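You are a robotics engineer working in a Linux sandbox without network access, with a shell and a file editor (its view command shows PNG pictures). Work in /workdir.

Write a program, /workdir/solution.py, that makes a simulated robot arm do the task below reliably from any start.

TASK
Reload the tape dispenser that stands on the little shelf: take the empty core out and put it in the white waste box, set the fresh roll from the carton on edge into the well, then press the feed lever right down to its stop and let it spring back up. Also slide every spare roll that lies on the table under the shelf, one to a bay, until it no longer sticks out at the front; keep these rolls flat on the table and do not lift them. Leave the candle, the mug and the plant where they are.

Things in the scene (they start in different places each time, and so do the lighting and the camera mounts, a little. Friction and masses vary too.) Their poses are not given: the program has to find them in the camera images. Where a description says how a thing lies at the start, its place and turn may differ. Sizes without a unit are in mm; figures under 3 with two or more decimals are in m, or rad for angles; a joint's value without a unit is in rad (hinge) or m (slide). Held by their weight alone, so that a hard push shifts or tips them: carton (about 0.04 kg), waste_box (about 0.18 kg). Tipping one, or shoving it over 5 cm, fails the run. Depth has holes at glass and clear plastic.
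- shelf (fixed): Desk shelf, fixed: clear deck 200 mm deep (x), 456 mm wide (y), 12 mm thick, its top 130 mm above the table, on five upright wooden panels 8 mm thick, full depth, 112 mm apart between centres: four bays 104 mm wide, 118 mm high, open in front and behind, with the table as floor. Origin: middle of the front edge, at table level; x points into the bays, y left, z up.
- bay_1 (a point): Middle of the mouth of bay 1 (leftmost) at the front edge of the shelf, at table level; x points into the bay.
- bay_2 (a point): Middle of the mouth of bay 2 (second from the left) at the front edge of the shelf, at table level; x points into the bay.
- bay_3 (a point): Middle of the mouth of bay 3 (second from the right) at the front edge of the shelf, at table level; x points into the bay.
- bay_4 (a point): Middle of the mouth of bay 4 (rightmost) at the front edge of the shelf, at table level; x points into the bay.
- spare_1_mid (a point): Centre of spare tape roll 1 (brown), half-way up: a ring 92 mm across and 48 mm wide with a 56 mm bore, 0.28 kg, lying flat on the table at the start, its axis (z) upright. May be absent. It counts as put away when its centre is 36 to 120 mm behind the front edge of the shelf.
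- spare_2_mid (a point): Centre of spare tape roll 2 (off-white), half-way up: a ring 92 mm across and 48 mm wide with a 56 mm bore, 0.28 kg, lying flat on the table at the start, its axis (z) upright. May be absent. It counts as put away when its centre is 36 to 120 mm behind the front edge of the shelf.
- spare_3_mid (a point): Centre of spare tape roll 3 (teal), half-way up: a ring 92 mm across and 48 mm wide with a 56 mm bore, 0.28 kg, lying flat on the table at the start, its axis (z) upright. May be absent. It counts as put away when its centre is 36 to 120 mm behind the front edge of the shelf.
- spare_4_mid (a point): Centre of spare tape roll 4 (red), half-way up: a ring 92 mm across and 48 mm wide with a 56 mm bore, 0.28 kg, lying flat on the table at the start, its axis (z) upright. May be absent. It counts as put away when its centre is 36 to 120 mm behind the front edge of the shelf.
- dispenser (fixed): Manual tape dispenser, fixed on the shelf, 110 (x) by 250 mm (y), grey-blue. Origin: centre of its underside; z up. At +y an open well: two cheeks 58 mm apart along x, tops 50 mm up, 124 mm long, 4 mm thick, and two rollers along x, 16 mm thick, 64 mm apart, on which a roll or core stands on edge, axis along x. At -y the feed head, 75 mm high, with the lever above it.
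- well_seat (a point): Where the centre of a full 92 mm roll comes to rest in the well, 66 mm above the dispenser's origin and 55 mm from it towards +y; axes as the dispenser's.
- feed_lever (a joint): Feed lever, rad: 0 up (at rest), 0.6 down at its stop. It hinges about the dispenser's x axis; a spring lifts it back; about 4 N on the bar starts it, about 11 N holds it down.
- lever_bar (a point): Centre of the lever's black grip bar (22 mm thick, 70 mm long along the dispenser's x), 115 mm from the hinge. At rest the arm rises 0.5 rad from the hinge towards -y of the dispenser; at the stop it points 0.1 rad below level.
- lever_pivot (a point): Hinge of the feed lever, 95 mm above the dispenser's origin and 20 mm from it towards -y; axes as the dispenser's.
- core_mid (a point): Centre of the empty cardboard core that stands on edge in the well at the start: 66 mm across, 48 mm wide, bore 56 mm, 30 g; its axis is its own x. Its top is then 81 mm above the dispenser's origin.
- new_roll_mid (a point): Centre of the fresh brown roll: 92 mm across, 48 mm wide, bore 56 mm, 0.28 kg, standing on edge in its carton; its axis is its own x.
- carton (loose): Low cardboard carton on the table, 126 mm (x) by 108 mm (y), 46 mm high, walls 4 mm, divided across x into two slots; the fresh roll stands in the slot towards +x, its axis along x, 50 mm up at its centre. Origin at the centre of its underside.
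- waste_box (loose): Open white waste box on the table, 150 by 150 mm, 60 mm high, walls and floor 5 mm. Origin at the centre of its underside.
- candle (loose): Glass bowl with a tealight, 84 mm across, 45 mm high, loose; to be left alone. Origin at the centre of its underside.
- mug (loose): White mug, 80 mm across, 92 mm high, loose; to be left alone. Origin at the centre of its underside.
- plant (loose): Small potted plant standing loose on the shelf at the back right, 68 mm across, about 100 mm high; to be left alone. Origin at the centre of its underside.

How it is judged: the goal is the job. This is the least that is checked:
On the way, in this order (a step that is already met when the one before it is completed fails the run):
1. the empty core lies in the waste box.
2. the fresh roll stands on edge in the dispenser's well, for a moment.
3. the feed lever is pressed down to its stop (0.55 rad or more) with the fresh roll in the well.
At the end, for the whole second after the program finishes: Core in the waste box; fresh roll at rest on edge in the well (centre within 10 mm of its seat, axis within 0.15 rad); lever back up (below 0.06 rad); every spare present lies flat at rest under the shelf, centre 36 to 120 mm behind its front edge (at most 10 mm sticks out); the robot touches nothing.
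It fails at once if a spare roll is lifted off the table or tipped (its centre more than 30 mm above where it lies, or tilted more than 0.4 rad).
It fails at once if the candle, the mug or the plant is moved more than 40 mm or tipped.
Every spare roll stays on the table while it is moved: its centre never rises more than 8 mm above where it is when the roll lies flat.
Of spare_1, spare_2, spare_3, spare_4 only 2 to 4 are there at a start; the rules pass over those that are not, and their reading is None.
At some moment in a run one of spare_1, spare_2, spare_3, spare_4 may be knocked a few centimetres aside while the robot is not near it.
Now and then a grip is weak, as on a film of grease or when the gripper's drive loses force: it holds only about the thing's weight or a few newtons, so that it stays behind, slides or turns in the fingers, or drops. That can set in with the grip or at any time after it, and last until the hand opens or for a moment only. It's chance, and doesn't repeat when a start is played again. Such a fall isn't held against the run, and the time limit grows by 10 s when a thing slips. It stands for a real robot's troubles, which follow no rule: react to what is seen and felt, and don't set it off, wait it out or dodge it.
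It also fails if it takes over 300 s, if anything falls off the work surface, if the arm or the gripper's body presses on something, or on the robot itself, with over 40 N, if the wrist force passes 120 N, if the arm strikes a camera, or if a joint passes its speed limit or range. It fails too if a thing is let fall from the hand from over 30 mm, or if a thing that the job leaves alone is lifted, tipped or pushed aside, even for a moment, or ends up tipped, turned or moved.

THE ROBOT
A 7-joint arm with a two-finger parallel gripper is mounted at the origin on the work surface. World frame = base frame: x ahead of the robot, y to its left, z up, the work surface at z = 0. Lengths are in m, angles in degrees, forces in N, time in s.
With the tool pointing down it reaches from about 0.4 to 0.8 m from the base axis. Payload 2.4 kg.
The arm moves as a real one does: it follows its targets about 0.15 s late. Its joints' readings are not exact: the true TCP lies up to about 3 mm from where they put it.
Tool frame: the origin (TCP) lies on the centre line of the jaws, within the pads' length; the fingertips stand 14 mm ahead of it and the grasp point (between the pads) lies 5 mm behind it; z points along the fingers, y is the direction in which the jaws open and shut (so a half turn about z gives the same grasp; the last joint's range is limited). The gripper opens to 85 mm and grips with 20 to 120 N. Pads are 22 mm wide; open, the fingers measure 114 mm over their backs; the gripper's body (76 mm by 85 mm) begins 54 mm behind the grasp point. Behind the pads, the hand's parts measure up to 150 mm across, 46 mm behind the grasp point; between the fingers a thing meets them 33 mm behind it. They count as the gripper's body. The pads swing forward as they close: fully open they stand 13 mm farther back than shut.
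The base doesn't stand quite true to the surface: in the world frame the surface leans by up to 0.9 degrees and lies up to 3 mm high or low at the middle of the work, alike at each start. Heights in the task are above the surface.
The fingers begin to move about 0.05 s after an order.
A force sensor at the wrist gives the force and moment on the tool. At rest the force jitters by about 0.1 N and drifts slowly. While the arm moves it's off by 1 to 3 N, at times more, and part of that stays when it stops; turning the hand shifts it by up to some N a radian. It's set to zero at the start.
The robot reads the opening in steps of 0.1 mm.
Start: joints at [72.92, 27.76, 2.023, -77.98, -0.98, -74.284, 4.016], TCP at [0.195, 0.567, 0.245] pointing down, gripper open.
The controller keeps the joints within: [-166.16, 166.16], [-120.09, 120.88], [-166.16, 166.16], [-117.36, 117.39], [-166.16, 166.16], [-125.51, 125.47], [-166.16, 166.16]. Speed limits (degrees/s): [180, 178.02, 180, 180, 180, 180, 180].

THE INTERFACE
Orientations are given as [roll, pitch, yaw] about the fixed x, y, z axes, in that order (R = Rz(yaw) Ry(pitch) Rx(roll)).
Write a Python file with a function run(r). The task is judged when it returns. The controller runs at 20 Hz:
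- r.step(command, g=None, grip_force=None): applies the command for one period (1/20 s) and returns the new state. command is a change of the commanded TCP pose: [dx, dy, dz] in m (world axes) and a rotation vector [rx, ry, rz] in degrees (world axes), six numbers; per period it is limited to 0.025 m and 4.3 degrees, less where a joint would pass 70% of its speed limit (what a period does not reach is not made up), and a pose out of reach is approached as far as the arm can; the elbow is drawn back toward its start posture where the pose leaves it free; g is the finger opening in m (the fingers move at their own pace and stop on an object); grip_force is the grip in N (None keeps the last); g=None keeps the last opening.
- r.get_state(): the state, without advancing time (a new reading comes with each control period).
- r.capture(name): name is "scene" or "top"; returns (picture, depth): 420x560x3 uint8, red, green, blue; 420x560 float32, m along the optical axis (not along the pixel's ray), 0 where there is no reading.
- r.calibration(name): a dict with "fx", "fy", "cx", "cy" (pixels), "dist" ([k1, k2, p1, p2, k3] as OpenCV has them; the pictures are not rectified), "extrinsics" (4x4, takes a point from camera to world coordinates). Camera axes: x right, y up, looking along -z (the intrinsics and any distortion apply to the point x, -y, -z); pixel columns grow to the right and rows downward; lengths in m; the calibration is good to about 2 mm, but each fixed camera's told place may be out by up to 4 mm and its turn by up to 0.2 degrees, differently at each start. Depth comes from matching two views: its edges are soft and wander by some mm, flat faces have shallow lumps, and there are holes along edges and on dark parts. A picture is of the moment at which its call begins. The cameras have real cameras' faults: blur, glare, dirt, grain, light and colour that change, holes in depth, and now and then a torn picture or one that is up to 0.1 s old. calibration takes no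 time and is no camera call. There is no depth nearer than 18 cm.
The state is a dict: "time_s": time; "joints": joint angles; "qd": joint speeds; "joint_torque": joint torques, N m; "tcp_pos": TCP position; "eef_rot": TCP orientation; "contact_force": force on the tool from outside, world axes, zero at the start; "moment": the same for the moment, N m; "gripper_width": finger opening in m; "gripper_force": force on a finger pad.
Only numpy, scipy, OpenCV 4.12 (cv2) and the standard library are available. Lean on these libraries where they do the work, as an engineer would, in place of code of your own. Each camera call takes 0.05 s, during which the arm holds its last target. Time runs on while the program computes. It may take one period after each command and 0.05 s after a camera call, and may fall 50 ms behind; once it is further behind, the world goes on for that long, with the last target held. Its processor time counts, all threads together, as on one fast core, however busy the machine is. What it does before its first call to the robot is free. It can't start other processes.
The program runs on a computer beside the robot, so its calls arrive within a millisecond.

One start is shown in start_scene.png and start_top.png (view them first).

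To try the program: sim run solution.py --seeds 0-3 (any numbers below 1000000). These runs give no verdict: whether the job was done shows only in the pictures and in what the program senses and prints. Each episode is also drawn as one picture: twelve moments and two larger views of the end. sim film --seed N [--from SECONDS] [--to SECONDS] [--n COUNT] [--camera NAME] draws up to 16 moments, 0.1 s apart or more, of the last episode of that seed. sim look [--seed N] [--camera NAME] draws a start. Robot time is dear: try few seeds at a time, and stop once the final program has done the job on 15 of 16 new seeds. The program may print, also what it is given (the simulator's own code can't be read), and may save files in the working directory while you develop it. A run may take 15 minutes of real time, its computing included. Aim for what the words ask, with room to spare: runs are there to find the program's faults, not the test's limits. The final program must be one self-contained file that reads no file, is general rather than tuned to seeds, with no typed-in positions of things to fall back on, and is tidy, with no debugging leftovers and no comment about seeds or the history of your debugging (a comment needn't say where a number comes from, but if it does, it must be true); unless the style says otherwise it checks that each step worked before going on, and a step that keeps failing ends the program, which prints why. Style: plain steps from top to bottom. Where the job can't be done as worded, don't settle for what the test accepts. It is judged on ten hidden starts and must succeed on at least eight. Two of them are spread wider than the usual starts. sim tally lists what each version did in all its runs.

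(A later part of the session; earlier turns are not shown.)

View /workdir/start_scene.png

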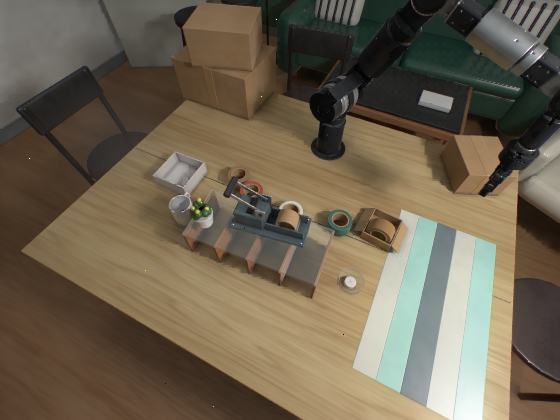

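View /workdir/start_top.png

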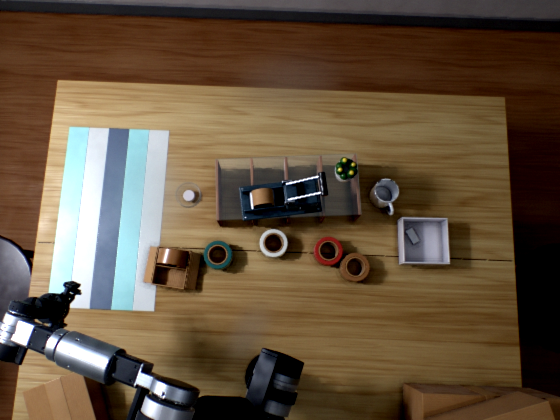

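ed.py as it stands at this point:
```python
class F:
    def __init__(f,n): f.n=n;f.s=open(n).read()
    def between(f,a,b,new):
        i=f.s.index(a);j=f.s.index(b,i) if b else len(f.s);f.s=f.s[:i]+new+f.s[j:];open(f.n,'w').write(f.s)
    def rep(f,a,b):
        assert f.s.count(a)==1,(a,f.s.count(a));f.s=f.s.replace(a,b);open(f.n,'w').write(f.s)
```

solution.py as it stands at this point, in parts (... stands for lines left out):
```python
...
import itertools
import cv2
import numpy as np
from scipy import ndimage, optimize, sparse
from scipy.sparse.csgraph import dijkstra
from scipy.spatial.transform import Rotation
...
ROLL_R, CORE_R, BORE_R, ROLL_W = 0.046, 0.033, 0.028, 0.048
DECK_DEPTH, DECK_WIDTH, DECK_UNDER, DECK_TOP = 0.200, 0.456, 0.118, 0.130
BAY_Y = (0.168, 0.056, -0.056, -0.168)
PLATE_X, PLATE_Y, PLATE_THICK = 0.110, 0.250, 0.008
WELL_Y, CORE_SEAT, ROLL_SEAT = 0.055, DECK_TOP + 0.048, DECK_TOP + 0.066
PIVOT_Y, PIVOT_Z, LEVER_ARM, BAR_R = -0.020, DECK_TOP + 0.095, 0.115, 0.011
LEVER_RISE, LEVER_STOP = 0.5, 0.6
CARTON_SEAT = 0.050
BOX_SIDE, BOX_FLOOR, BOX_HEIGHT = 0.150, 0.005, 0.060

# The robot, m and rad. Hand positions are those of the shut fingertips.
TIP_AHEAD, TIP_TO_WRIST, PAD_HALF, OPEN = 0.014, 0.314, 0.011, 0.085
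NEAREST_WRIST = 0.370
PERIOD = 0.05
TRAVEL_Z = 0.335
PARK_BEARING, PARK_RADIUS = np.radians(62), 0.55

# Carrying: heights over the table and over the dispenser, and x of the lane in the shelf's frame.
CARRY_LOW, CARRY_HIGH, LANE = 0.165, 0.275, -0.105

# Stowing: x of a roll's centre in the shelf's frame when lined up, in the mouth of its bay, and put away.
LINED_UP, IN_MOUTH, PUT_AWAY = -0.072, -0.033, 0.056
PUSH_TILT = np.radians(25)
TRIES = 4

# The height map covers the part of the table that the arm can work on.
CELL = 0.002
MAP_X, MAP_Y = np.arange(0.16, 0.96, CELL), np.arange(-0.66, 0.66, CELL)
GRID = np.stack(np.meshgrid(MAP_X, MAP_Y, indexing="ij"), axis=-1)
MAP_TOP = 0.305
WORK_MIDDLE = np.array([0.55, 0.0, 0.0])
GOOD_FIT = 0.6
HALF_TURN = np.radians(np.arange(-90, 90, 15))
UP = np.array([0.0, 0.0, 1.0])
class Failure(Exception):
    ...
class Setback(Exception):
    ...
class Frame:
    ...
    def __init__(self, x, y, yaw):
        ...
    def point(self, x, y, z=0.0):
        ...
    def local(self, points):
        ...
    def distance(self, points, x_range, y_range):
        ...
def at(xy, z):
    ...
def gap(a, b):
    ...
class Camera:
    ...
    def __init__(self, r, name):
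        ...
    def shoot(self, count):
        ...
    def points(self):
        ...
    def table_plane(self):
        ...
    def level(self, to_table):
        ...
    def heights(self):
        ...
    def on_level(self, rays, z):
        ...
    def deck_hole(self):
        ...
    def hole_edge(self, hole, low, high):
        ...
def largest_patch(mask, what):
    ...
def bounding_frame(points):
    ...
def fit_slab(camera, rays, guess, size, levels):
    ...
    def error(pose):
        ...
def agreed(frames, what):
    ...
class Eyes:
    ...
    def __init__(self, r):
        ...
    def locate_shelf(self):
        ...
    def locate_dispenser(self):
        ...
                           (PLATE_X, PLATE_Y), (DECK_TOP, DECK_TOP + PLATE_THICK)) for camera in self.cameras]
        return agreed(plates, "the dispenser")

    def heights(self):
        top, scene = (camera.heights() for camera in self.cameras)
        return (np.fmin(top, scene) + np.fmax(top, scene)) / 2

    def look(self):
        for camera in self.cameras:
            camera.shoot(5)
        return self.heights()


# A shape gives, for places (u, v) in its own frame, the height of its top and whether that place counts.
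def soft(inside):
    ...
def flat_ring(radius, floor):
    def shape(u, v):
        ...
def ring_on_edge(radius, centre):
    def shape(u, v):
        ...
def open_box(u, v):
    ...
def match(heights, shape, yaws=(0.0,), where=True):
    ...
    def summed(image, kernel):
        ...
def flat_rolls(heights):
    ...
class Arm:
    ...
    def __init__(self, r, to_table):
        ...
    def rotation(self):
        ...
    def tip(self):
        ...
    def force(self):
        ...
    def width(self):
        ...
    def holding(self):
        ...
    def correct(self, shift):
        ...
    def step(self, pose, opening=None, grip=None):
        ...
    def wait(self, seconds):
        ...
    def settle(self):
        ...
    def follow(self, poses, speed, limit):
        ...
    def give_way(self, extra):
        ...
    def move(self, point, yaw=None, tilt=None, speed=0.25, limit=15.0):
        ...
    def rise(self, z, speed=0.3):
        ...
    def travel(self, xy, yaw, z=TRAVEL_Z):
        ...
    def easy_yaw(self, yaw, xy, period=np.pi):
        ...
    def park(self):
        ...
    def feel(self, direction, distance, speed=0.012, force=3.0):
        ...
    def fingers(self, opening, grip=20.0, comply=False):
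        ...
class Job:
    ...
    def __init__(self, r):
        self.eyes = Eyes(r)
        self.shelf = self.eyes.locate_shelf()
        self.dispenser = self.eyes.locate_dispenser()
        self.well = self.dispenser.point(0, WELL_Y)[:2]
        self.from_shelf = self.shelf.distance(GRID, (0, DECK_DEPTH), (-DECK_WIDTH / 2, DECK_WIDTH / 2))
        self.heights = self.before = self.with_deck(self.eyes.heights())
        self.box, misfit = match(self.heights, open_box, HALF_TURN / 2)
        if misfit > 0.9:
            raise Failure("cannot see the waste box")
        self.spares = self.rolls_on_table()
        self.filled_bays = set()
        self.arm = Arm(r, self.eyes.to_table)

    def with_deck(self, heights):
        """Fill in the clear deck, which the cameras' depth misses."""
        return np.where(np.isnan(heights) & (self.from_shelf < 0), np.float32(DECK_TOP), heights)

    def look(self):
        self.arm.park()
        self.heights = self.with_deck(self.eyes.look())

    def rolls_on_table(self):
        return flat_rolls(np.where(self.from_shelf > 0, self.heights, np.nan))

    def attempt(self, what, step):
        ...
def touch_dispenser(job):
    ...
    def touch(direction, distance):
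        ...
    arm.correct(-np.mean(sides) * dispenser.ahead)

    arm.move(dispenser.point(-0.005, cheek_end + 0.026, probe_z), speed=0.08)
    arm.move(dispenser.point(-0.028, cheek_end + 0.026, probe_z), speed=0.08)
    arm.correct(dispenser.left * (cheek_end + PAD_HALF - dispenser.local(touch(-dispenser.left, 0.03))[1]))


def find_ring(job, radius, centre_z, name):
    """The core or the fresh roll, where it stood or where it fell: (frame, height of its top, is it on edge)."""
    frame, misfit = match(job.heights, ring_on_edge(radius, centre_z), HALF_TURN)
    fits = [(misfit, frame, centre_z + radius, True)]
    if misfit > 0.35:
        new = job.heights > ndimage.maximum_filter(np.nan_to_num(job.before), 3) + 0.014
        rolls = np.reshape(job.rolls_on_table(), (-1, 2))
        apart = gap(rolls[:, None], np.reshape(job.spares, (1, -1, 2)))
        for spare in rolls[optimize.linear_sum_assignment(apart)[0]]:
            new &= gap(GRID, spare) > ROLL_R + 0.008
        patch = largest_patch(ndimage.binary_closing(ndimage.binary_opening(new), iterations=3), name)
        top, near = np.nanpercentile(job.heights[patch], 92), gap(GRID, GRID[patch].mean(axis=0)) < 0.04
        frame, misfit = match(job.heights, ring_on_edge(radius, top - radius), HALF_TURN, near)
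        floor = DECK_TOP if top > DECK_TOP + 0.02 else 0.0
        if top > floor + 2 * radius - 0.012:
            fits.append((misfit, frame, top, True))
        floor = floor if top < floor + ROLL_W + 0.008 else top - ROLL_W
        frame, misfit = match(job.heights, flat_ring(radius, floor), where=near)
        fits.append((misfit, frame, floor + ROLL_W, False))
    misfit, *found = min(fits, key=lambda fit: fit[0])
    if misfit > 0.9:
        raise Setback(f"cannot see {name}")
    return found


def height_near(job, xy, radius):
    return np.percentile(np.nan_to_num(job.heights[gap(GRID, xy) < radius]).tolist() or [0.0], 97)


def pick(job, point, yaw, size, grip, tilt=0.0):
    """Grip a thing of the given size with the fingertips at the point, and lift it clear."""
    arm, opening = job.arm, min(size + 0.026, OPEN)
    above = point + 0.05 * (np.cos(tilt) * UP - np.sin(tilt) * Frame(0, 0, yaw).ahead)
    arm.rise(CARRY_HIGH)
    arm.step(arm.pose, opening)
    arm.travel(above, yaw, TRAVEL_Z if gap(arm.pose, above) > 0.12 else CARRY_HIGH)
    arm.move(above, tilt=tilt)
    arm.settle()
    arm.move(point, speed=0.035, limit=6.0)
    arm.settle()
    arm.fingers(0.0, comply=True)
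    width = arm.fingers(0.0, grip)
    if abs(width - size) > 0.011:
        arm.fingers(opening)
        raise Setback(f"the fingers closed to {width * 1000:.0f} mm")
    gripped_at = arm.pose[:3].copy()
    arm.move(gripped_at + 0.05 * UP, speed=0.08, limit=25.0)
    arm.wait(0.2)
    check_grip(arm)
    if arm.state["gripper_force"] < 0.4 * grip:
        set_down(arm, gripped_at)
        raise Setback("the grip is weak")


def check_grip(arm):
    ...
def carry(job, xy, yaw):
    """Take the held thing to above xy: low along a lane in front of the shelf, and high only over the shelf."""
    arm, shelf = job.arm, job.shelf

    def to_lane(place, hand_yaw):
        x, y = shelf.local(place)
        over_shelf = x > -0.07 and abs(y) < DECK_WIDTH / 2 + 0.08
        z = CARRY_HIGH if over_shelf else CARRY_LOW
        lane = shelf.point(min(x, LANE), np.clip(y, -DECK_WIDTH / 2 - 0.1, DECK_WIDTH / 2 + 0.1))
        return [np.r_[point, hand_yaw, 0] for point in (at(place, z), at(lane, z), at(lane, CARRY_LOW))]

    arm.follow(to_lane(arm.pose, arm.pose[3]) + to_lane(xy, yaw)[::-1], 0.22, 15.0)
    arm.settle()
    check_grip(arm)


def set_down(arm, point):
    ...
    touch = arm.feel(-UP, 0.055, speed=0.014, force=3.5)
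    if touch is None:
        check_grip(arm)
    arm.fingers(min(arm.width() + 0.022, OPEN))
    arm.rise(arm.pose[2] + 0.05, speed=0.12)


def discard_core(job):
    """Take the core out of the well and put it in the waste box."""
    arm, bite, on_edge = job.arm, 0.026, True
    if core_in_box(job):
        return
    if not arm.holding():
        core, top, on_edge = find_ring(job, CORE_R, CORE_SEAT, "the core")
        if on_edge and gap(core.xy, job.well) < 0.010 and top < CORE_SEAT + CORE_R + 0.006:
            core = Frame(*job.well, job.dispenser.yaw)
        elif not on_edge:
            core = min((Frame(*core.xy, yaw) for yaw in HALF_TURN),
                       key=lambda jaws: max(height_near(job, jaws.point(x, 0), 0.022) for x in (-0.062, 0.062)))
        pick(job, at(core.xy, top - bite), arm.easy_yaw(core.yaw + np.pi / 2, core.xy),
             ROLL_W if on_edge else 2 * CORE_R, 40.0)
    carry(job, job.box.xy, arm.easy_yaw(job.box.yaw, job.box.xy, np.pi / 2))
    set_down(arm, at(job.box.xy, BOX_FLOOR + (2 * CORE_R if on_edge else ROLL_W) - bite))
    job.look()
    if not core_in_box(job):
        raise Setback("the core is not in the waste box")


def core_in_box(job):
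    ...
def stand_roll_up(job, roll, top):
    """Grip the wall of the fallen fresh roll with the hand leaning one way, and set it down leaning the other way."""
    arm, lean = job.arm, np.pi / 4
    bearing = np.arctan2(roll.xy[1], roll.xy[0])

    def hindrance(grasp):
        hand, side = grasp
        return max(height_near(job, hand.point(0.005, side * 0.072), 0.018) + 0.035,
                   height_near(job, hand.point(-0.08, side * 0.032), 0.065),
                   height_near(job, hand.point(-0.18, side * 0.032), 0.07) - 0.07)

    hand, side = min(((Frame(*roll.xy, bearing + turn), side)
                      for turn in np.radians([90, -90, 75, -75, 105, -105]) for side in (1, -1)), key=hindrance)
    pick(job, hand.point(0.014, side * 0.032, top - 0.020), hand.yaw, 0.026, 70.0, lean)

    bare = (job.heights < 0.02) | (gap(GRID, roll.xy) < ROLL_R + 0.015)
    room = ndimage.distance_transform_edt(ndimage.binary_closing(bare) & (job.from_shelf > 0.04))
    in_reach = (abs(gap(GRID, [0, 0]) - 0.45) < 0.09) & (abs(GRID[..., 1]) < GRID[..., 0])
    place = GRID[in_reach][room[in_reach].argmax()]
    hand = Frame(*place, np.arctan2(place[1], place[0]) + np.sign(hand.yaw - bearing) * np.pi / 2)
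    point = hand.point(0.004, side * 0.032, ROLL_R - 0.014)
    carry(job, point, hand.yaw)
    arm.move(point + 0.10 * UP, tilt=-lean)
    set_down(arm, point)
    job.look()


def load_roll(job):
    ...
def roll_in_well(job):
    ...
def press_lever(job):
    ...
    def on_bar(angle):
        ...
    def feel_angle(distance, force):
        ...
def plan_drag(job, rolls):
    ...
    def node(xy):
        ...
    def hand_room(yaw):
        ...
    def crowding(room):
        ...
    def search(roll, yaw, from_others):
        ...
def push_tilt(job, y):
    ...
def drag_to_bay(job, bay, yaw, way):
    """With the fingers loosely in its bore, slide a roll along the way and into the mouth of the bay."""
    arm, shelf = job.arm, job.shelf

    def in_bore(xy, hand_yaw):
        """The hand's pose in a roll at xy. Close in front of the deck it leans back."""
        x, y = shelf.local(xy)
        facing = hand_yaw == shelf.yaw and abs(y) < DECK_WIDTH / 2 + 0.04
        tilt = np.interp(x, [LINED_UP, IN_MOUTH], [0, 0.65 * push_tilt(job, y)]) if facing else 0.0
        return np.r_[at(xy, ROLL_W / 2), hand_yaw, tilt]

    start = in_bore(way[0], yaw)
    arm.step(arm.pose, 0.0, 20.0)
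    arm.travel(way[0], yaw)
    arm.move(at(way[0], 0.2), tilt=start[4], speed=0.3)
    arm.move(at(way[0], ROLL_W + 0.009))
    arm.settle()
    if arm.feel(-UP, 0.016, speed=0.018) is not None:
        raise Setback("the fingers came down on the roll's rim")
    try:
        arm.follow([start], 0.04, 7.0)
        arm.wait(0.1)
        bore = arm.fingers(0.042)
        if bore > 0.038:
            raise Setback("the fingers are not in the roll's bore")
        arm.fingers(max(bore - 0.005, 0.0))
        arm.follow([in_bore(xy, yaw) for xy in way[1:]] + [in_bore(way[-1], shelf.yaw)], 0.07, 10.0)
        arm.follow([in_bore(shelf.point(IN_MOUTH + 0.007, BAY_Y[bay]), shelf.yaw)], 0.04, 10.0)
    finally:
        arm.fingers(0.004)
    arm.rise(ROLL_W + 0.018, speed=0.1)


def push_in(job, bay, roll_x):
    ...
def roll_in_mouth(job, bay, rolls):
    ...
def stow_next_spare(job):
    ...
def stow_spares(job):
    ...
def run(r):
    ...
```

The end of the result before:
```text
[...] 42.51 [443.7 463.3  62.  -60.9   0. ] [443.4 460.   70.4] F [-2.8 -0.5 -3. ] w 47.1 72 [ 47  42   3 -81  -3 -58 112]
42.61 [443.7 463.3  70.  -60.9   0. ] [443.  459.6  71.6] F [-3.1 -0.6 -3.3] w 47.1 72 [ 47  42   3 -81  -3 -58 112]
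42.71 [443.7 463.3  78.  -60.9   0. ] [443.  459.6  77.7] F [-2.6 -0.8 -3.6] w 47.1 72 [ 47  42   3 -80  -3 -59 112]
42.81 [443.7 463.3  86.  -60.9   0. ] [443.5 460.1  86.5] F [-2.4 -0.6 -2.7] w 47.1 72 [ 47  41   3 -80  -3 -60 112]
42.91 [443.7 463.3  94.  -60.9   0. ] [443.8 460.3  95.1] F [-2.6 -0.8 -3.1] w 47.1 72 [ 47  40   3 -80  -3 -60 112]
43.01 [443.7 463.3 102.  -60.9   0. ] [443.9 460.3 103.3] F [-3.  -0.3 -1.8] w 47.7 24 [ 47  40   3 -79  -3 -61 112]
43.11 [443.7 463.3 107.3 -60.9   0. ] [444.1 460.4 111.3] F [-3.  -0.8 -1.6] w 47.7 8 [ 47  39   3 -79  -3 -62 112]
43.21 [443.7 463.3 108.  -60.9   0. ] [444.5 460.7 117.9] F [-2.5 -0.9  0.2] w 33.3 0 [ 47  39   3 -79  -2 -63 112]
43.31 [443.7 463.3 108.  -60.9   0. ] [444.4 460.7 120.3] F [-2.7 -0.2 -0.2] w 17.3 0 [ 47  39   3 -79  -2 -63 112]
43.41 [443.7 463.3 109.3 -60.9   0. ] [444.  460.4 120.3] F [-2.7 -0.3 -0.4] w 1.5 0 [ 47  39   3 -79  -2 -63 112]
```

```bash
cd /workdir; cat > hv.py <<'E'
import sys,pickle
from solution import *
np.set_printoptions(suppress=True,precision=1,linewidth=200)
class Rep:
    def __init__(s,k): s.d=pickle.load(open(f'data/r{k}.pkl','rb'));s.i=0;s.n=len(s.d['maps'])//2
    def calibration(s,n): return s.d[n+'_cal']
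    def capture(s,n): return None,np.nan_to_num([m for k,m in s.d['maps'] if k==n][s.i])
    def get_state(s): return s.d['log'][0]
def see(j,r,i): r.i=i;j.heights=j.with_deck(j.eyes.look());return j.heights
def col(H):
    im=cv2.applyColorMap((np.clip(np.nan_to_num(H)+.01,0,1)%.13/.13*255).astype(np.uint8),cv2.COLORMAP_TURBO);im[np.isnan(H)]=0;return im[::-1,::-1]
if __name__=='__main__':
    rows=[]
    for k in sys.argv[1:]:
        k,i=(k+':-1').split(':')[:2]
        r=Rep(k);j=Job(r);H=see(j,r,int(i));im=r.d['end'][0][80:330,70:500,::-1]
        rows.append(np.hstack([col(H),cv2.resize((255*(im/255)**.7).astype(np.uint8),(688,H.shape[0]),interpolation=2)]))
    cv2.imwrite('a.png',np.vstack(rows))
E
python3 hv.py 1985230 1933663 2066394 1808380; mkdir -p keep; for k in 1985230 1933663 2066394 1808380; do cp data/r$k.pkl data/rA$k.pkl; done
```

View /workdir/a.png

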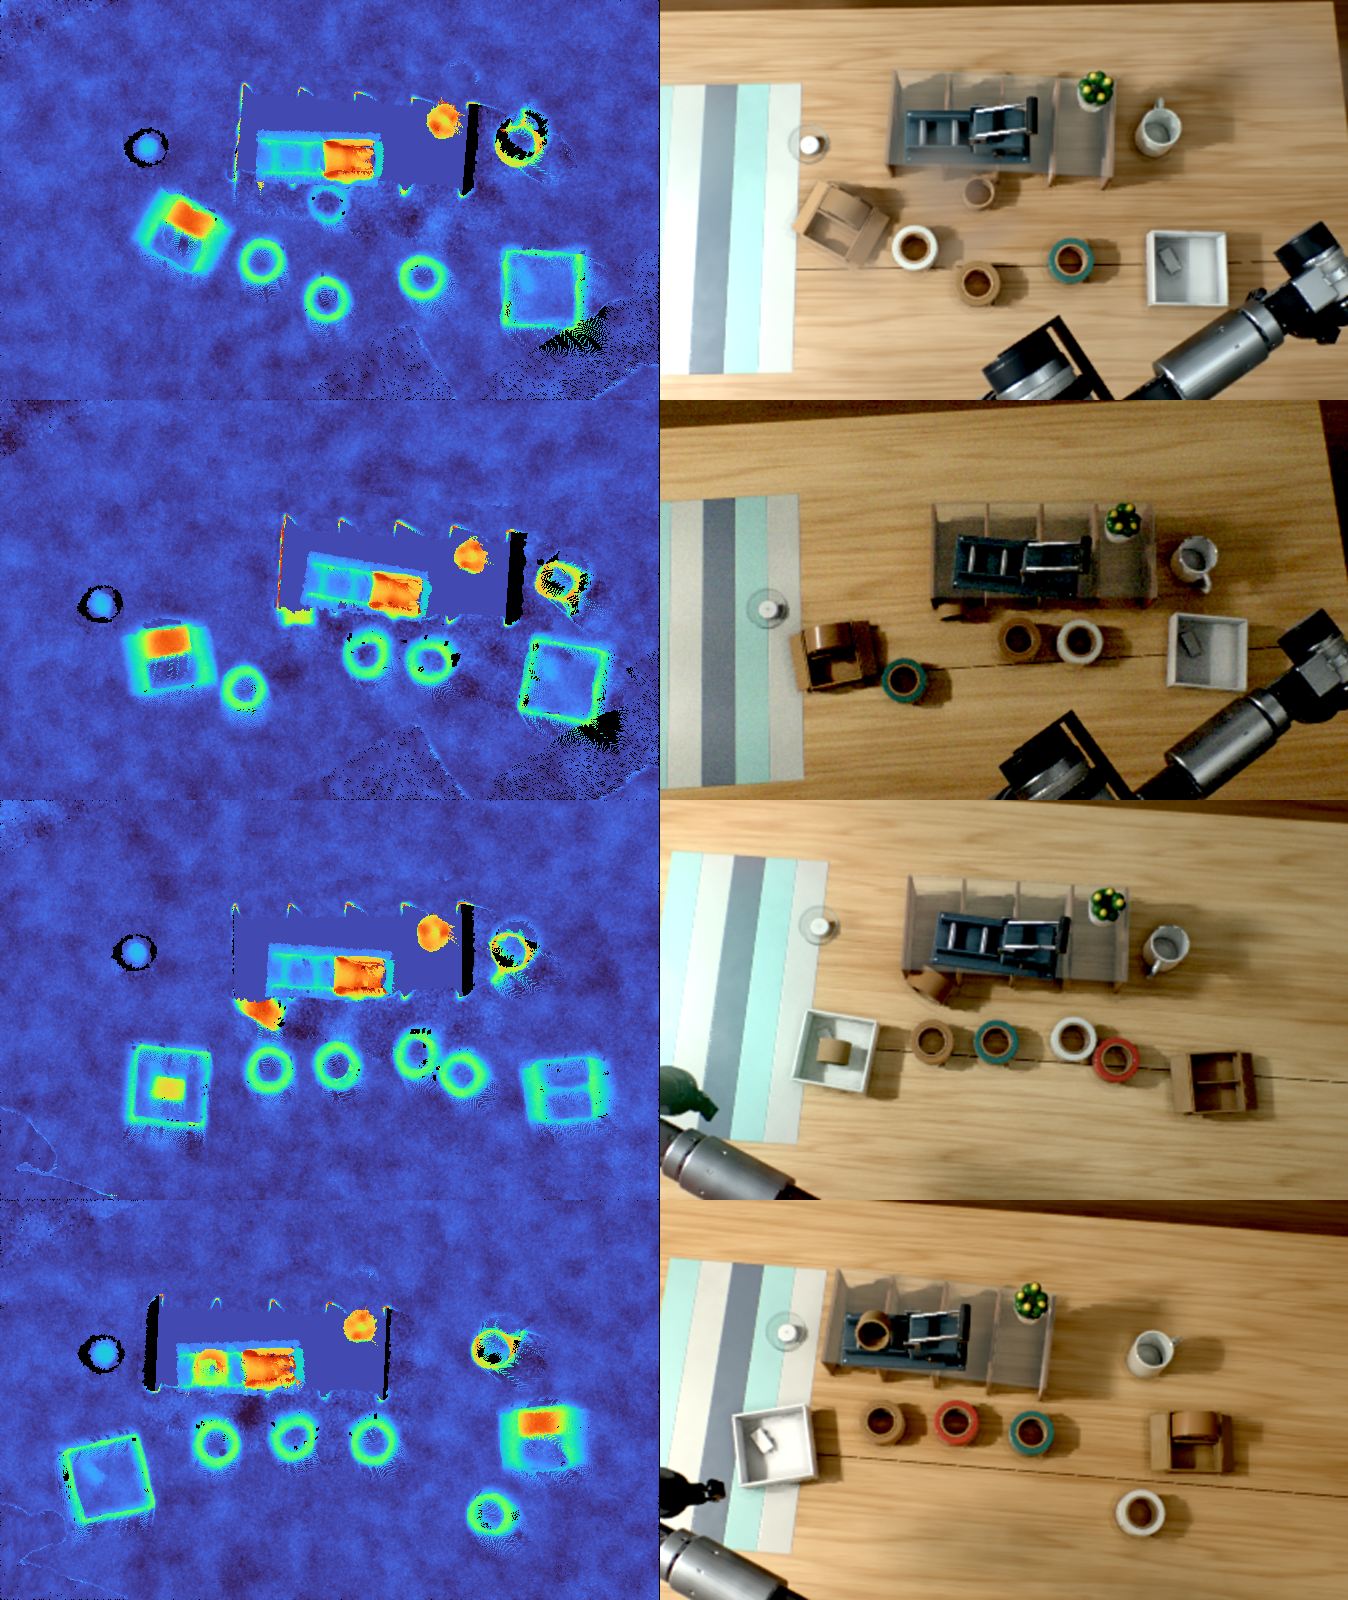

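```bash
cd /workdir; python3 - <<'E'
from ed import F
f=F('solution.py')
f.rep("np.radians(62)","np.radians(68)")
f.rep("TRIES = 4","TRIES = 5")
f.rep("# Carrying: heights over the table and over the dispenser, and x of the lane in the shelf's frame.\nCARRY_LOW, CARRY_HIGH, LANE = 0.165, 0.275, -0.105\n\n","")
f.rep("TRAVEL_Z = 0.335\n","TRAVEL_Z, CARRY_HIGH, CARRY_LOW = 0.335, 0.275, 0.165\n")
f.rep("    arm, shelf = job.arm, job.shelf\n\n    def to_lane","    arm, shelf = job.arm, job.shelf\n    lane_x = np.clip(NEAREST_WRIST + 0.02 - shelf.xy[0], -0.15, -0.10)\n\n    def to_lane")
f.rep("min(x, LANE)","min(x, lane_x)")
f.rep('''        self.spares = self.rolls''','''        self.in_carton, misfit = match(self.heights, ring_on_edge(ROLL_R, CARTON_SEAT), HALF_TURN, self.from_shelf > 0.02)
        if misfit > GOOD_FIT:
            raise Failure("cannot see the fresh roll in its carton")
        self.spares = self.rolls''')
f.between("def find_ring","def height_near",'''def find_ring(job, radius, home):
    """The core or the fresh roll, at home (its centre at the start) or where it fell: (frame, top, is it on edge)."""
    frame, misfit = match(job.heights, ring_on_edge(radius, home[2]), HALF_TURN, gap(GRID, home) < 0.012)
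    if misfit < 0.45:
        return frame, home[2] + radius, True

    # Look for what has appeared since the step began, other than spare rolls that were moved.
    background = np.nan_to_num(job.before)
    background = np.where(gap(GRID, home) < radius + 0.018, np.minimum(background, home[2] - 0.012), background)
    swollen = ndimage.maximum_filter(background, 5)
    risen = np.nan_to_num(job.heights - np.where(swollen > 0.02, swollen, background)).clip(0, 0.03)
    rolls = np.reshape(job.rolls_on_table(), (-1, 2))
    apart = gap(rolls[:, None], np.reshape(job.spares, (1, -1, 2)))
    for spare in rolls[optimize.linear_sum_assignment(apart)[0]]:
        risen[(gap(GRID, spare) < ROLL_R + 0.014) & ~(job.heights > ROLL_W + 0.012)] = 0
    bulk = ndimage.gaussian_filter(risen, 0.8 * radius / CELL)
    if bulk.max() < 0.005:
        raise Setback("it is nowhere to be seen")
    from_peak = gap(GRID, GRID[np.unravel_index(bulk.argmax(), bulk.shape)])
    top = np.percentile(job.heights[(from_peak < radius + 0.01) & (risen > 0.008)], 92)

    # Fit it on edge and lying flat, leaving out the things that stand round it.
    alone = np.where((risen < 0.008) & (job.heights > 0.02) & (job.heights > top - radius), np.nan, job.heights)
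    floor = DECK_TOP if top > DECK_TOP else 0.0
    if top > floor + 2 * radius - 0.014:
        frame, misfit = match(alone, ring_on_edge(radius, top - radius), HALF_TURN, from_peak < 0.03)
        if misfit < GOOD_FIT:
            return frame, max(top, floor + 2 * radius), True
    floor = floor if top < floor + ROLL_W + 0.006 else top - ROLL_W
    return match(alone, flat_ring(radius, floor), where=from_peak < 0.02)[0], floor + ROLL_W, False


''')
E
cat > t4.py <<'E'
from hv import *
import solution as S
m0=S.match
def m(*a,**k):
    o=m0(*a,**k)
    if V: print('     match',a[1].__qualname__[:9],j.shelf.local(o[0].xy)*1e3,round(o[0].yaw*57.3),round(float(o[1]),2))
    return o
S.match=m
g0=ndimage.gaussian_filter
def g(*a):
    o=g0(*a);p=GRID[np.unravel_index(o.argmax(),o.shape)];print('     bulk',o.max()*1e3,j.shelf.local(p)*1e3,'next',o[gap(GRID,p)>.08].max()*1e3);return o
ndimage.gaussian_filter=g
for k in sys.argv[1:]:
    k,w,*ii=k.split(':');V=0;r=Rep(k);j=Job(r)
    for i in ii:
        V=0;see(j,r,int(i));rt=j.rolls_on_table();j.rolls_on_table=lambda:rt;V=1;print(k,i,'well',j.shelf.local(j.well)*1e3)
        o=find_ring(j,*((CORE_R,at(j.well,CORE_SEAT)) if w=='c' else (ROLL_R,at(j.in_carton.xy,.05))));del j.rolls_on_table
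        print('  ->',j.shelf.local(o[0].xy)*1e3,round(o[0].yaw*57.3),o[1:])
E
python3 t4.py A1985230:c:1:2:3 A1933663:c:1:2:3 A2066394:r:-1:-2 A1808380:c:1:2:3
```

```text
A1985230 1 well [ 58.  119.1]
     match ring_on_e [ 53.1 117.5] 45 2.09
     bulk 8.86283662727978 [-42.3  31.6] next 3.7424877617889822
     match flat_ring [-30.7  36.6] 0 1.67
  -> [-30.7  36.6] 0 (0.048, False)
A1985230 2 well [ 58.  119.1]
     match ring_on_e [ 48.6 123.2] -45 2.09
     bulk 8.421046948243827 [-46.3  31.3] next 3.026736124141403
     match flat_ring [-31.2  42.6] 0 1.95
  -> [-31.2  42.6] 0 (0.048, False)
A1985230 3 well [ 58.  119.1]
     match ring_on_e [ 65.1 118.5] -45 2.09
     bulk 9.113322274710749 [-40.2  29.8] next 2.7377517031737817
     match flat_ring [-30.7  36.6] 0 1.85
  -> [-30.7  36.6] 0 (0.048, False)
A1933663 1 well [ 66.2 108.8]
     match ring_on_e [60.3 99.3] 45 2.09
     bulk 12.99153988248446 [ -5.4 185.3] next 2.495183493918204
     match ring_on_e [ 32.4 190. ] -2 0.95
     match flat_ring [-16.4 170.5] 0 2.9
  -> [-16.4 170.5] 0 (np.float32(0.13), False)
A1933663 2 well [ 66.2 108.8]
     match ring_on_e [ 55.7 109.1] 45 2.09
     bulk 12.41672669721346 [ -3.5 187.4] next 3.3990432008977796
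     match ring_on_e [ 34.1 190.1] -2 0.92
     match flat_ring [-14.5 202.7] 0 2.88
  -> [-14.5 202.7] 0 (np.float32(0.13), False)
A1933663 3 well [ 66.2 108.8]
     match ring_on_e [ 55.8 107.1] 45 2.09
     bulk 13.229013599611944 [ -5.4 185.3] next 2.2515930874082652
     match ring_on_e [ 32.6 188. ] -2 0.99
     match flat_ring [-18.4 170.4] 0 2.86
  -> [-18.4 170.4] 0 (np.float32(0.13), False)
A2066394 -1 well [61.5 93.2]
     match ring_on_e [-139.6 -426. ] -45 2.25
     bulk 12.99003930526534 [-17.9 172.5] next 11.64316030342
     match ring_on_e [ 10.2 182.1] -45 1.03
     match flat_ring [-10.2 154.4] 0 1.88
  -> [-10.2 154.4] 0 (np.float32(0.13), False)
A2066394 -2 well [61.5 93.2]
     match ring_on_e [-155.5 -419.8] -45 2.27
     bulk 12.590691401999294 [-16.  170.5] next 11.446050125895537
     match ring_on_e [ 22.2 185.2] -28 1.0
     match flat_ring [ -8.2 152.4] 0 1.91
  -> [ -8.2 152.4] 0 (np.float32(0.13), False)
A1808380 1 well [ 54.4 117.8]
     match ring_on_e [ 65.5 117.7] -15 1.06
     bulk 12.886755471552314 [ 67.4 119.8] next 2.23180909392435
     match ring_on_e [ 71.5 119.1] -5 0.82
     match flat_ring [ 49.4 119. ] 0 6.85
  -> [ 49.4 119. ] 0 (np.float32(0.21054429), False)
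A1808380 2 well [ 54.4 117.8]
     match ring_on_e [ 70.2 119.3] -1 0.71
     bulk 15.542147619706014 [ 63.4 119.6] next 2.1828883816790445
     match ring_on_e [ 70.5 119.3] -2 0.65
     match flat_ring [ 45.4 118.9] 0 8.07
  -> [ 45.4 118.9] 0 (np.float32(0.21412489), False)
A1808380 3 well [ 54.4 117.8]
     match ring_on_e [ 65.5 117.7] -15 1.09
     bulk 12.926101637550422 [ 67.4 119.8] next 4.154106568705687
     match ring_on_e [ 71.5 118.9] -6 0.9
     match flat_ring [ 49.3 121. ] 0 6.36
  -> [ 49.3 121. ] 0 (np.float32(0.21256834), False)
```

```bash
cd /workdir; python3 - <<'E'
from ed import F
f=F('solution.py')
f.between("    def with_deck","    def look(self):\n        self.arm","")
f.rep("self.with_deck(self.eyes.heights())","self.eyes.heights()");f.rep("self.with_deck(self.eyes.look())","self.eyes.look()")
f.between("    # Look for what has appeared","def height_near",'''    # Look for what has appeared since the step began, other than spare rolls that were moved.
    background = np.fmax(job.before, np.where(job.from_shelf < 0, DECK_TOP, 0.0))
    background = np.where(gap(GRID, home) < radius + 0.018, np.minimum(background, home[2] - 0.012), background)
    swollen = ndimage.maximum_filter(background, 5)
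    risen = np.nan_to_num(job.heights - np.where(swollen > 0.02, swollen, background)).clip(0, 0.03)
    rolls = np.reshape(job.rolls_on_table(), (-1, 2))
    apart = gap(rolls[:, None], np.reshape(job.spares, (1, -1, 2)))
    for spare in rolls[optimize.linear_sum_assignment(apart)[0]]:
        risen[(gap(GRID, spare) < ROLL_R + 0.014) & ~(job.heights > ROLL_W + 0.012)] = 0
    bulk = ndimage.gaussian_filter(risen, 0.8 * radius / CELL)
    if bulk.max() < 0.0045:
        raise Setback("it is nowhere to be seen")
    from_peak = gap(GRID, GRID[np.unravel_index(bulk.argmax(), bulk.shape)])
    patch = ndimage.binary_opening((from_peak < radius + 0.02) & (risen > 0.009))
    patch &= largest_patch(ndimage.binary_dilation(patch, iterations=4), "where the fallen thing lies")
    middle, top = bounding_frame(GRID[patch]), np.percentile(job.heights[patch], 92)

    floor = DECK_TOP if top > DECK_TOP else 0.0
    alone = np.where((risen < 0.009) & (job.heights > max(top - radius, floor + 0.02)), np.nan, job.heights)
    near = gap(GRID, middle.xy) < 0.015
    if top > floor + 2 * radius - 0.014:
        frame, misfit = match(alone, ring_on_edge(radius, top - radius), HALF_TURN, near)
        if misfit < GOOD_FIT:
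            return frame, max(top, floor + 2 * radius), True
    floor = floor if top < floor + ROLL_W + 0.006 else top - ROLL_W
    frame, misfit = match(alone, flat_ring(radius, floor), where=near)
    return frame if misfit < GOOD_FIT else middle, floor + ROLL_W, False


def rake_out(job, xy, top):
    """Press the fingertips on, or into, a thing that fell close to the shelf's front, and draw it into the open."""
    arm, shelf = job.arm, job.shelf
    x, y = shelf.local(xy)
    x = min(x, -0.008)
    ways = [-Frame(0, 0, shelf.yaw + turn).ahead for turn in np.radians([0, 20, -20, 40, -40])]
    way = min(ways, key=lambda way: max(height_near(job, shelf.point(-0.02, y) + 0.10 * way, 0.035), 0.02))
    arm.step(arm.pose, 0.0, 60.0)
    arm.travel(shelf.point(-0.07, y), shelf.yaw)
    arm.move(shelf.point(-0.05, y, top + 0.06), tilt=0.8 * push_tilt(job, y))
    arm.move(shelf.point(x, y, top + 0.016), speed=0.08)
    arm.settle()
    unloaded = arm.force()
    arm.feel(-UP, arm.pose[2] - ROLL_W / 2, force=2.0)
    while shelf.local(arm.pose)[0] > -0.105:
        push = arm.force() - unloaded
        if np.linalg.norm(push) > 15:
            break
        sink = np.clip(6e-5 * (4.0 - push[2]), -0.001, max(arm.pose[2] - ROLL_W / 2, 0))
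        arm.step(arm.pose + np.r_[0.001 * way - sink * UP, 0, -min(0.003, arm.pose[4])])
    arm.give_way(0.001 * UP)
    arm.rise(CARRY_LOW, speed=0.1)
    job.look()


def reach_ring(job, radius, home):
    """Find the core or the fresh roll, raking it out first if it fell too close to the shelf to be gripped."""
    for _ in range(3):
        frame, top, on_edge = find_ring(job, radius, home)
        x, y = job.shelf.local(frame.xy)
        hand_reach = 0.048 + 0.032 * on_edge * abs(np.cos(frame.yaw - job.shelf.yaw)) ** 0.5
        if top > DECK_TOP or not -hand_reach < x < DECK_DEPTH / 2 or abs(y) > DECK_WIDTH / 2 + 0.03:
            return frame, top, on_edge
        if gap(frame.xy, home) < 0.015:
            return frame, top, on_edge
        rake_out(job, frame.xy, top)
    raise Failure("a fallen thing is stuck under the shelf")


''')
f.between("def discard_core","    carry(job, job.box.xy",'''def discard_core(job):
    """Take the core out of the well and put it in the waste box."""
    arm, hanging = job.arm, 0.040
    if core_in_box(job):
        return
    if not arm.holding():
        core, top, on_edge = reach_ring(job, CORE_R, at(job.well, CORE_SEAT))
        bite, size = (0.026, ROLL_W) if on_edge else (0.024, 2 * CORE_R)
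        if not on_edge:
            core = min((Frame(*core.xy, yaw) for yaw in HALF_TURN), key=lambda jaws: in_the_way(job, jaws))
        elif gap(core.xy, job.well) < 0.010 and top < CORE_SEAT + CORE_R + 0.006:
            core = Frame(*job.well, job.dispenser.yaw)
        else:
            bite = 0.018
        hanging = (2 * CORE_R if on_edge else ROLL_W) - bite
        pick(job, at(core.xy, top - bite), arm.easy_yaw(core.yaw + np.pi / 2, core.xy), size, 40.0)
''')
f.rep("BOX_FLOOR + (2 * CORE_R if on_edge else ROLL_W) - bite","BOX_FLOOR + hanging")
f.between("def height_near","def pick(",'''def height_near(job, xy, radius):
    near = gap(GRID, xy) < radius
    heights = np.fmax(job.heights[near], np.where(job.from_shelf[near] < 0, DECK_TOP, 0.0))
    return np.percentile(heights, 97) if near.any() else 0.0


def in_the_way(job, jaws):
    """How low the fingertips of the open hand can go with the jaws along a frame's x."""
    fingers = max(height_near(job, jaws.point(x, 0), 0.012) for x in (-0.052, 0.052))
    knuckles = max(height_near(job, jaws.point(x, 0), 0.026) for x in (-0.058, 0.058))
    return max(fingers, knuckles - 0.045)


''')
f.rep("abs(width - size) > 0.011","not 0.65 * size < width < opening - 0.004")
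f.rep("pick(job, hand.point(0.014, side * 0.032, top - 0.020), hand.yaw, 0.026","pick(job, hand.point(0.014, side * 0.032, top - 0.020), hand.yaw, 0.025")
E
python3 t4.py A1985230:c:1:2:3 A1933663:c:1:2 A2066394:r:-1 A1808380:c:1:2:3 | grep -v match; cat solution.py dbg.py drop.py > devdrop.py; sim run devdrop.py --seeds 0,2,3,7;python3 hv.py 1985230 1933663 2066394 1808380
```

View /workdir/a.png

```text
seed 0: stopped at 51.16 s: the program stopped with an error, or used up its computing time (51.16 s, 3.16 s of it while the program computed)
  peaks (forces smoothed over 0.04 s; joint_speed as a share of its limit): {'wrist_N': 10.64, 'joint_speed': 0.28}
  printed:
    Traceback (most recent call last):
      File "/workdir/devdrop.py", line 1015, in run
        CNT[1]=PLAN[int(abs(r.calibration('top')['extrinsics'][0][3])*1e7)];_r2(r)
                                                                            ~~~^^^
      File "/workdir/devdrop.py", line 987, in run
        _run(r)
        ~~~~^^^
      File "/workdir/devdrop.py", line 946, in run
        job.attempt("set the fresh roll in the well", load_roll)
        ~~~~~~~~~~~^^^^^^^^^^^^^^^^^^^^^^^^^^^^^^^^^^^^^^^^^^^^^
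      File "/workdir/devdrop.py", line 486, in attempt
        return step(self)
      File "/workdir/devdrop.py", line 729, in load_roll
        roll, top, on_edge = find_ring(job, ROLL_R, CARTON_SEAT, "the fresh roll")
                             ~~~~~~~~~^^^^^^^^^^^^^^^^^^^^^^^^^^^^^^^^^^^^^^^^^^^^
      File "/workdir/devdrop.py", line 962, in g
        n=len(LOG);o=f(*a,**k)
                     ~^^^^^^^^
    TypeError: find_ring() takes 3 positional arguments but 4 were given
    key 1985230
    0.0 __init__ None pk0
    17.2 touch_dispenser (array([-0.7,  3. , -1.9]), array([575.6, -36.9]), 3) pk9
    17.2 find_ring (array([644.9,  76.7]), -5, 211, True) pk0
    23.4 pick (0.047507999999999995, 22) pk6
    DROP 25.2083 [-149.9  115.1] 0.1878873368240675
    setback while trying to put the core in the waste box: it slipped out of the fingers
    31.0 find_ring (array([433.2,  -4. ]), -10, 107, True) pk0
    40.5 pick (0.048988, 40) pk5
    48.9 set_down 57.099999999999994 pk11
seed 2: ran (82.81 s, 5.66 s of it while the program computed)
  peaks (forces smoothed over 0.04 s; joint_speed as a share of its limit): {'wrist_N': 11.83, 'joint_speed': 0.55}
  printed:
    key 1933663
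    0.0 __init__ None pk0
    17.2 touch_dispenser (array([ 2.4,  3.6, -1.9]), array([ 517.4, -123.1]), 3) pk12
    17.2 find_ring (array([590.1, -17. ]), -17, 211, True) pk0
    23.3 pick (0.047212, 41) pk9
    DROP 24.025 [ 16.3 108.6] 0.27625055440145585
    setback while trying to put the core in the waste box: it slipped out of the fingers
    30.6 find_ring (array([516.,  58.]), 0, 63, False) pk0
    48.2 find_ring (array([516.,  58.]), 0, 63, False) pk0
    64.7 find_ring (array([516.,  62.]), 0, 63, False) pk0
    stopped: a fallen thing is stuck under the shelf
    fronts []
seed 3: stopped at 47.63 s: the program stopped with an error, or used up its computing time (47.63 s, 2.62 s of it while the program computed)
  peaks (forces smoothed over 0.04 s; joint_speed as a share of its limit): {'wrist_N': 16.83, 'joint_speed': 0.3}
  printed:
    Traceback (most recent call last):
      File "/workdir/devdrop.py", line 1015, in run
        CNT[1]=PLAN[int(abs(r.calibration('top')['extrinsics'][0][3])*1e7)];_r2(r)
                                                                            ~~~^^^
      File "/workdir/devdrop.py", line 987, in run
        _run(r)
        ~~~~^^^
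      File "/workdir/devdrop.py", line 946, in run
        job.attempt("set the fresh roll in the well", load_roll)
        ~~~~~~~~~~~^^^^^^^^^^^^^^^^^^^^^^^^^^^^^^^^^^^^^^^^^^^^^
      File "/workdir/devdrop.py", line 486, in attempt
        return step(self)
      File "/workdir/devdrop.py", line 729, in load_roll
        roll, top, on_edge = find_ring(job, ROLL_R, CARTON_SEAT, "the fresh roll")
                             ~~~~~~~~~^^^^^^^^^^^^^^^^^^^^^^^^^^^^^^^^^^^^^^^^^^^^
      File "/workdir/devdrop.py", line 962, in g
        n=len(LOG);o=f(*a,**k)
                     ~^^^^^^^^
    TypeError: find_ring() takes 3 positional arguments but 4 were given
    key 2066394
    0.0 __init__ None pk0
    17.1 touch_dispenser (array([-0.3,  0.9, -1.8]), array([554.1, -38.3]), 4) pk13
    17.1 find_ring (array([617.1,  57. ]), 0, 211, True) pk0
    23.3 pick (0.047212, 41) pk9
    DROP 23.5083 [60.9 93.1] 0.23757491426581182
    setback while trying to put the core in the waste box: it slipped out of the fingers
    29.0 find_ring (array([617.3,  56.2]), -4, 211, True) pk0
    36.7 pick (0.047063999999999995, 44) pk2
    45.1 set_down 45.900000000000006 pk19
seed 7: stopped at 45.01 s: the program stopped with an error, or used up its computing time (45.01 s, 3.61 s of it while the program computed)
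  peaks (forces smoothed over 0.04 s; joint_speed as a share of its limit): {'wrist_N': 22.81, 'joint_speed': 0.28}
  printed:
    Traceback (most recent call last):
      File "/workdir/devdrop.py", line 1015, in run
        CNT[1]=PLAN[int(abs(r.calibration('top')['extrinsics'][0][3])*1e7)];_r2(r)
                                                                            ~~~^^^
      File "/workdir/devdrop.py", line 987, in run
        _run(r)
        ~~~~^^^
      File "/workdir/devdrop.py", line 946, in run
        job.attempt("set the fresh roll in the well", load_roll)
        ~~~~~~~~~~~^^^^^^^^^^^^^^^^^^^^^^^^^^^^^^^^^^^^^^^^^^^^^
      File "/workdir/devdrop.py", line 486, in attempt
        return step(self)
      File "/workdir/devdrop.py", line 729, in load_roll
        roll, top, on_edge = find_ring(job, ROLL_R, CARTON_SEAT, "the fresh roll")
                             ~~~~~~~~~^^^^^^^^^^^^^^^^^^^^^^^^^^^^^^^^^^^^^^^^^^^^
      File "/workdir/devdrop.py", line 962, in g
        n=len(LOG);o=f(*a,**k)
                     ~^^^^^^^^
    TypeError: find_ring() takes 3 positional arguments but 4 were given
    key 1808380
    0.0 __init__ None pk0
    17.1 touch_dispenser (array([-2.9,  2.6, -1.8]), array([559.5, 121.2]), 4) pk11
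    17.1 find_ring (array([621.8, 237. ]), 0, 211, True) pk0
    23.2 pick (0.047212, 41) pk7
    DROP 23.6417 [ 50.3 117. ] 0.25683873161706033
    setback while trying to put the core in the waste box: it slipped out of the fingers
    28.4 find_ring (array([623.7, 237.6]), 2, 215, False) pk0
    36.9 pick (0.039071999999999996, 28) pk23
    42.7 set_down 61.60000000000001 pk12
seed 0 drawn, picture: /workdir/pics/film_29_0.png
seed 2 drawn, picture: /workdir/pics/film_29_2.png
seed 3 drawn, picture: /workdir/pics/film_29_3.png
seed 7 drawn, picture: /workdir/pics/film_29_7.png
4 run
Traceback (most recent call last):
  File "/workdir/t4.py", line 16, in <module>
    V=0;see(j,r,int(i));rt=j.rolls_on_table();j.rolls_on_table=lambda:rt;V=1;print(k,i,'well',j.shelf.local(j.well)*1e3)
        ~~~^^^^^^^^^^^^
  File "/workdir/hv.py", line 9, in see
    def see(j,r,i): r.i=i;j.heights=j.with_deck(j.eyes.look());return j.heights
                                    ^^^^^^^^^^^
AttributeError: 'Job' object has no attribute 'with_deck'
Traceback (most recent call last):
  File "/workdir/hv.py", line 16, in <module>
    r=Rep(k);j=Job(r);H=see(j,r,int(i));im=r.d['end'][0][80:330,70:500,::-1]
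                        ~~~^^^^^^^^^^^^
  File "/workdir/hv.py", line 9, in see
    def see(j,r,i): r.i=i;j.heights=j.with_deck(j.eyes.look());return j.heights
                                    ^^^^^^^^^^^
AttributeError: 'Job' object has no attribute 'with_deck'
```

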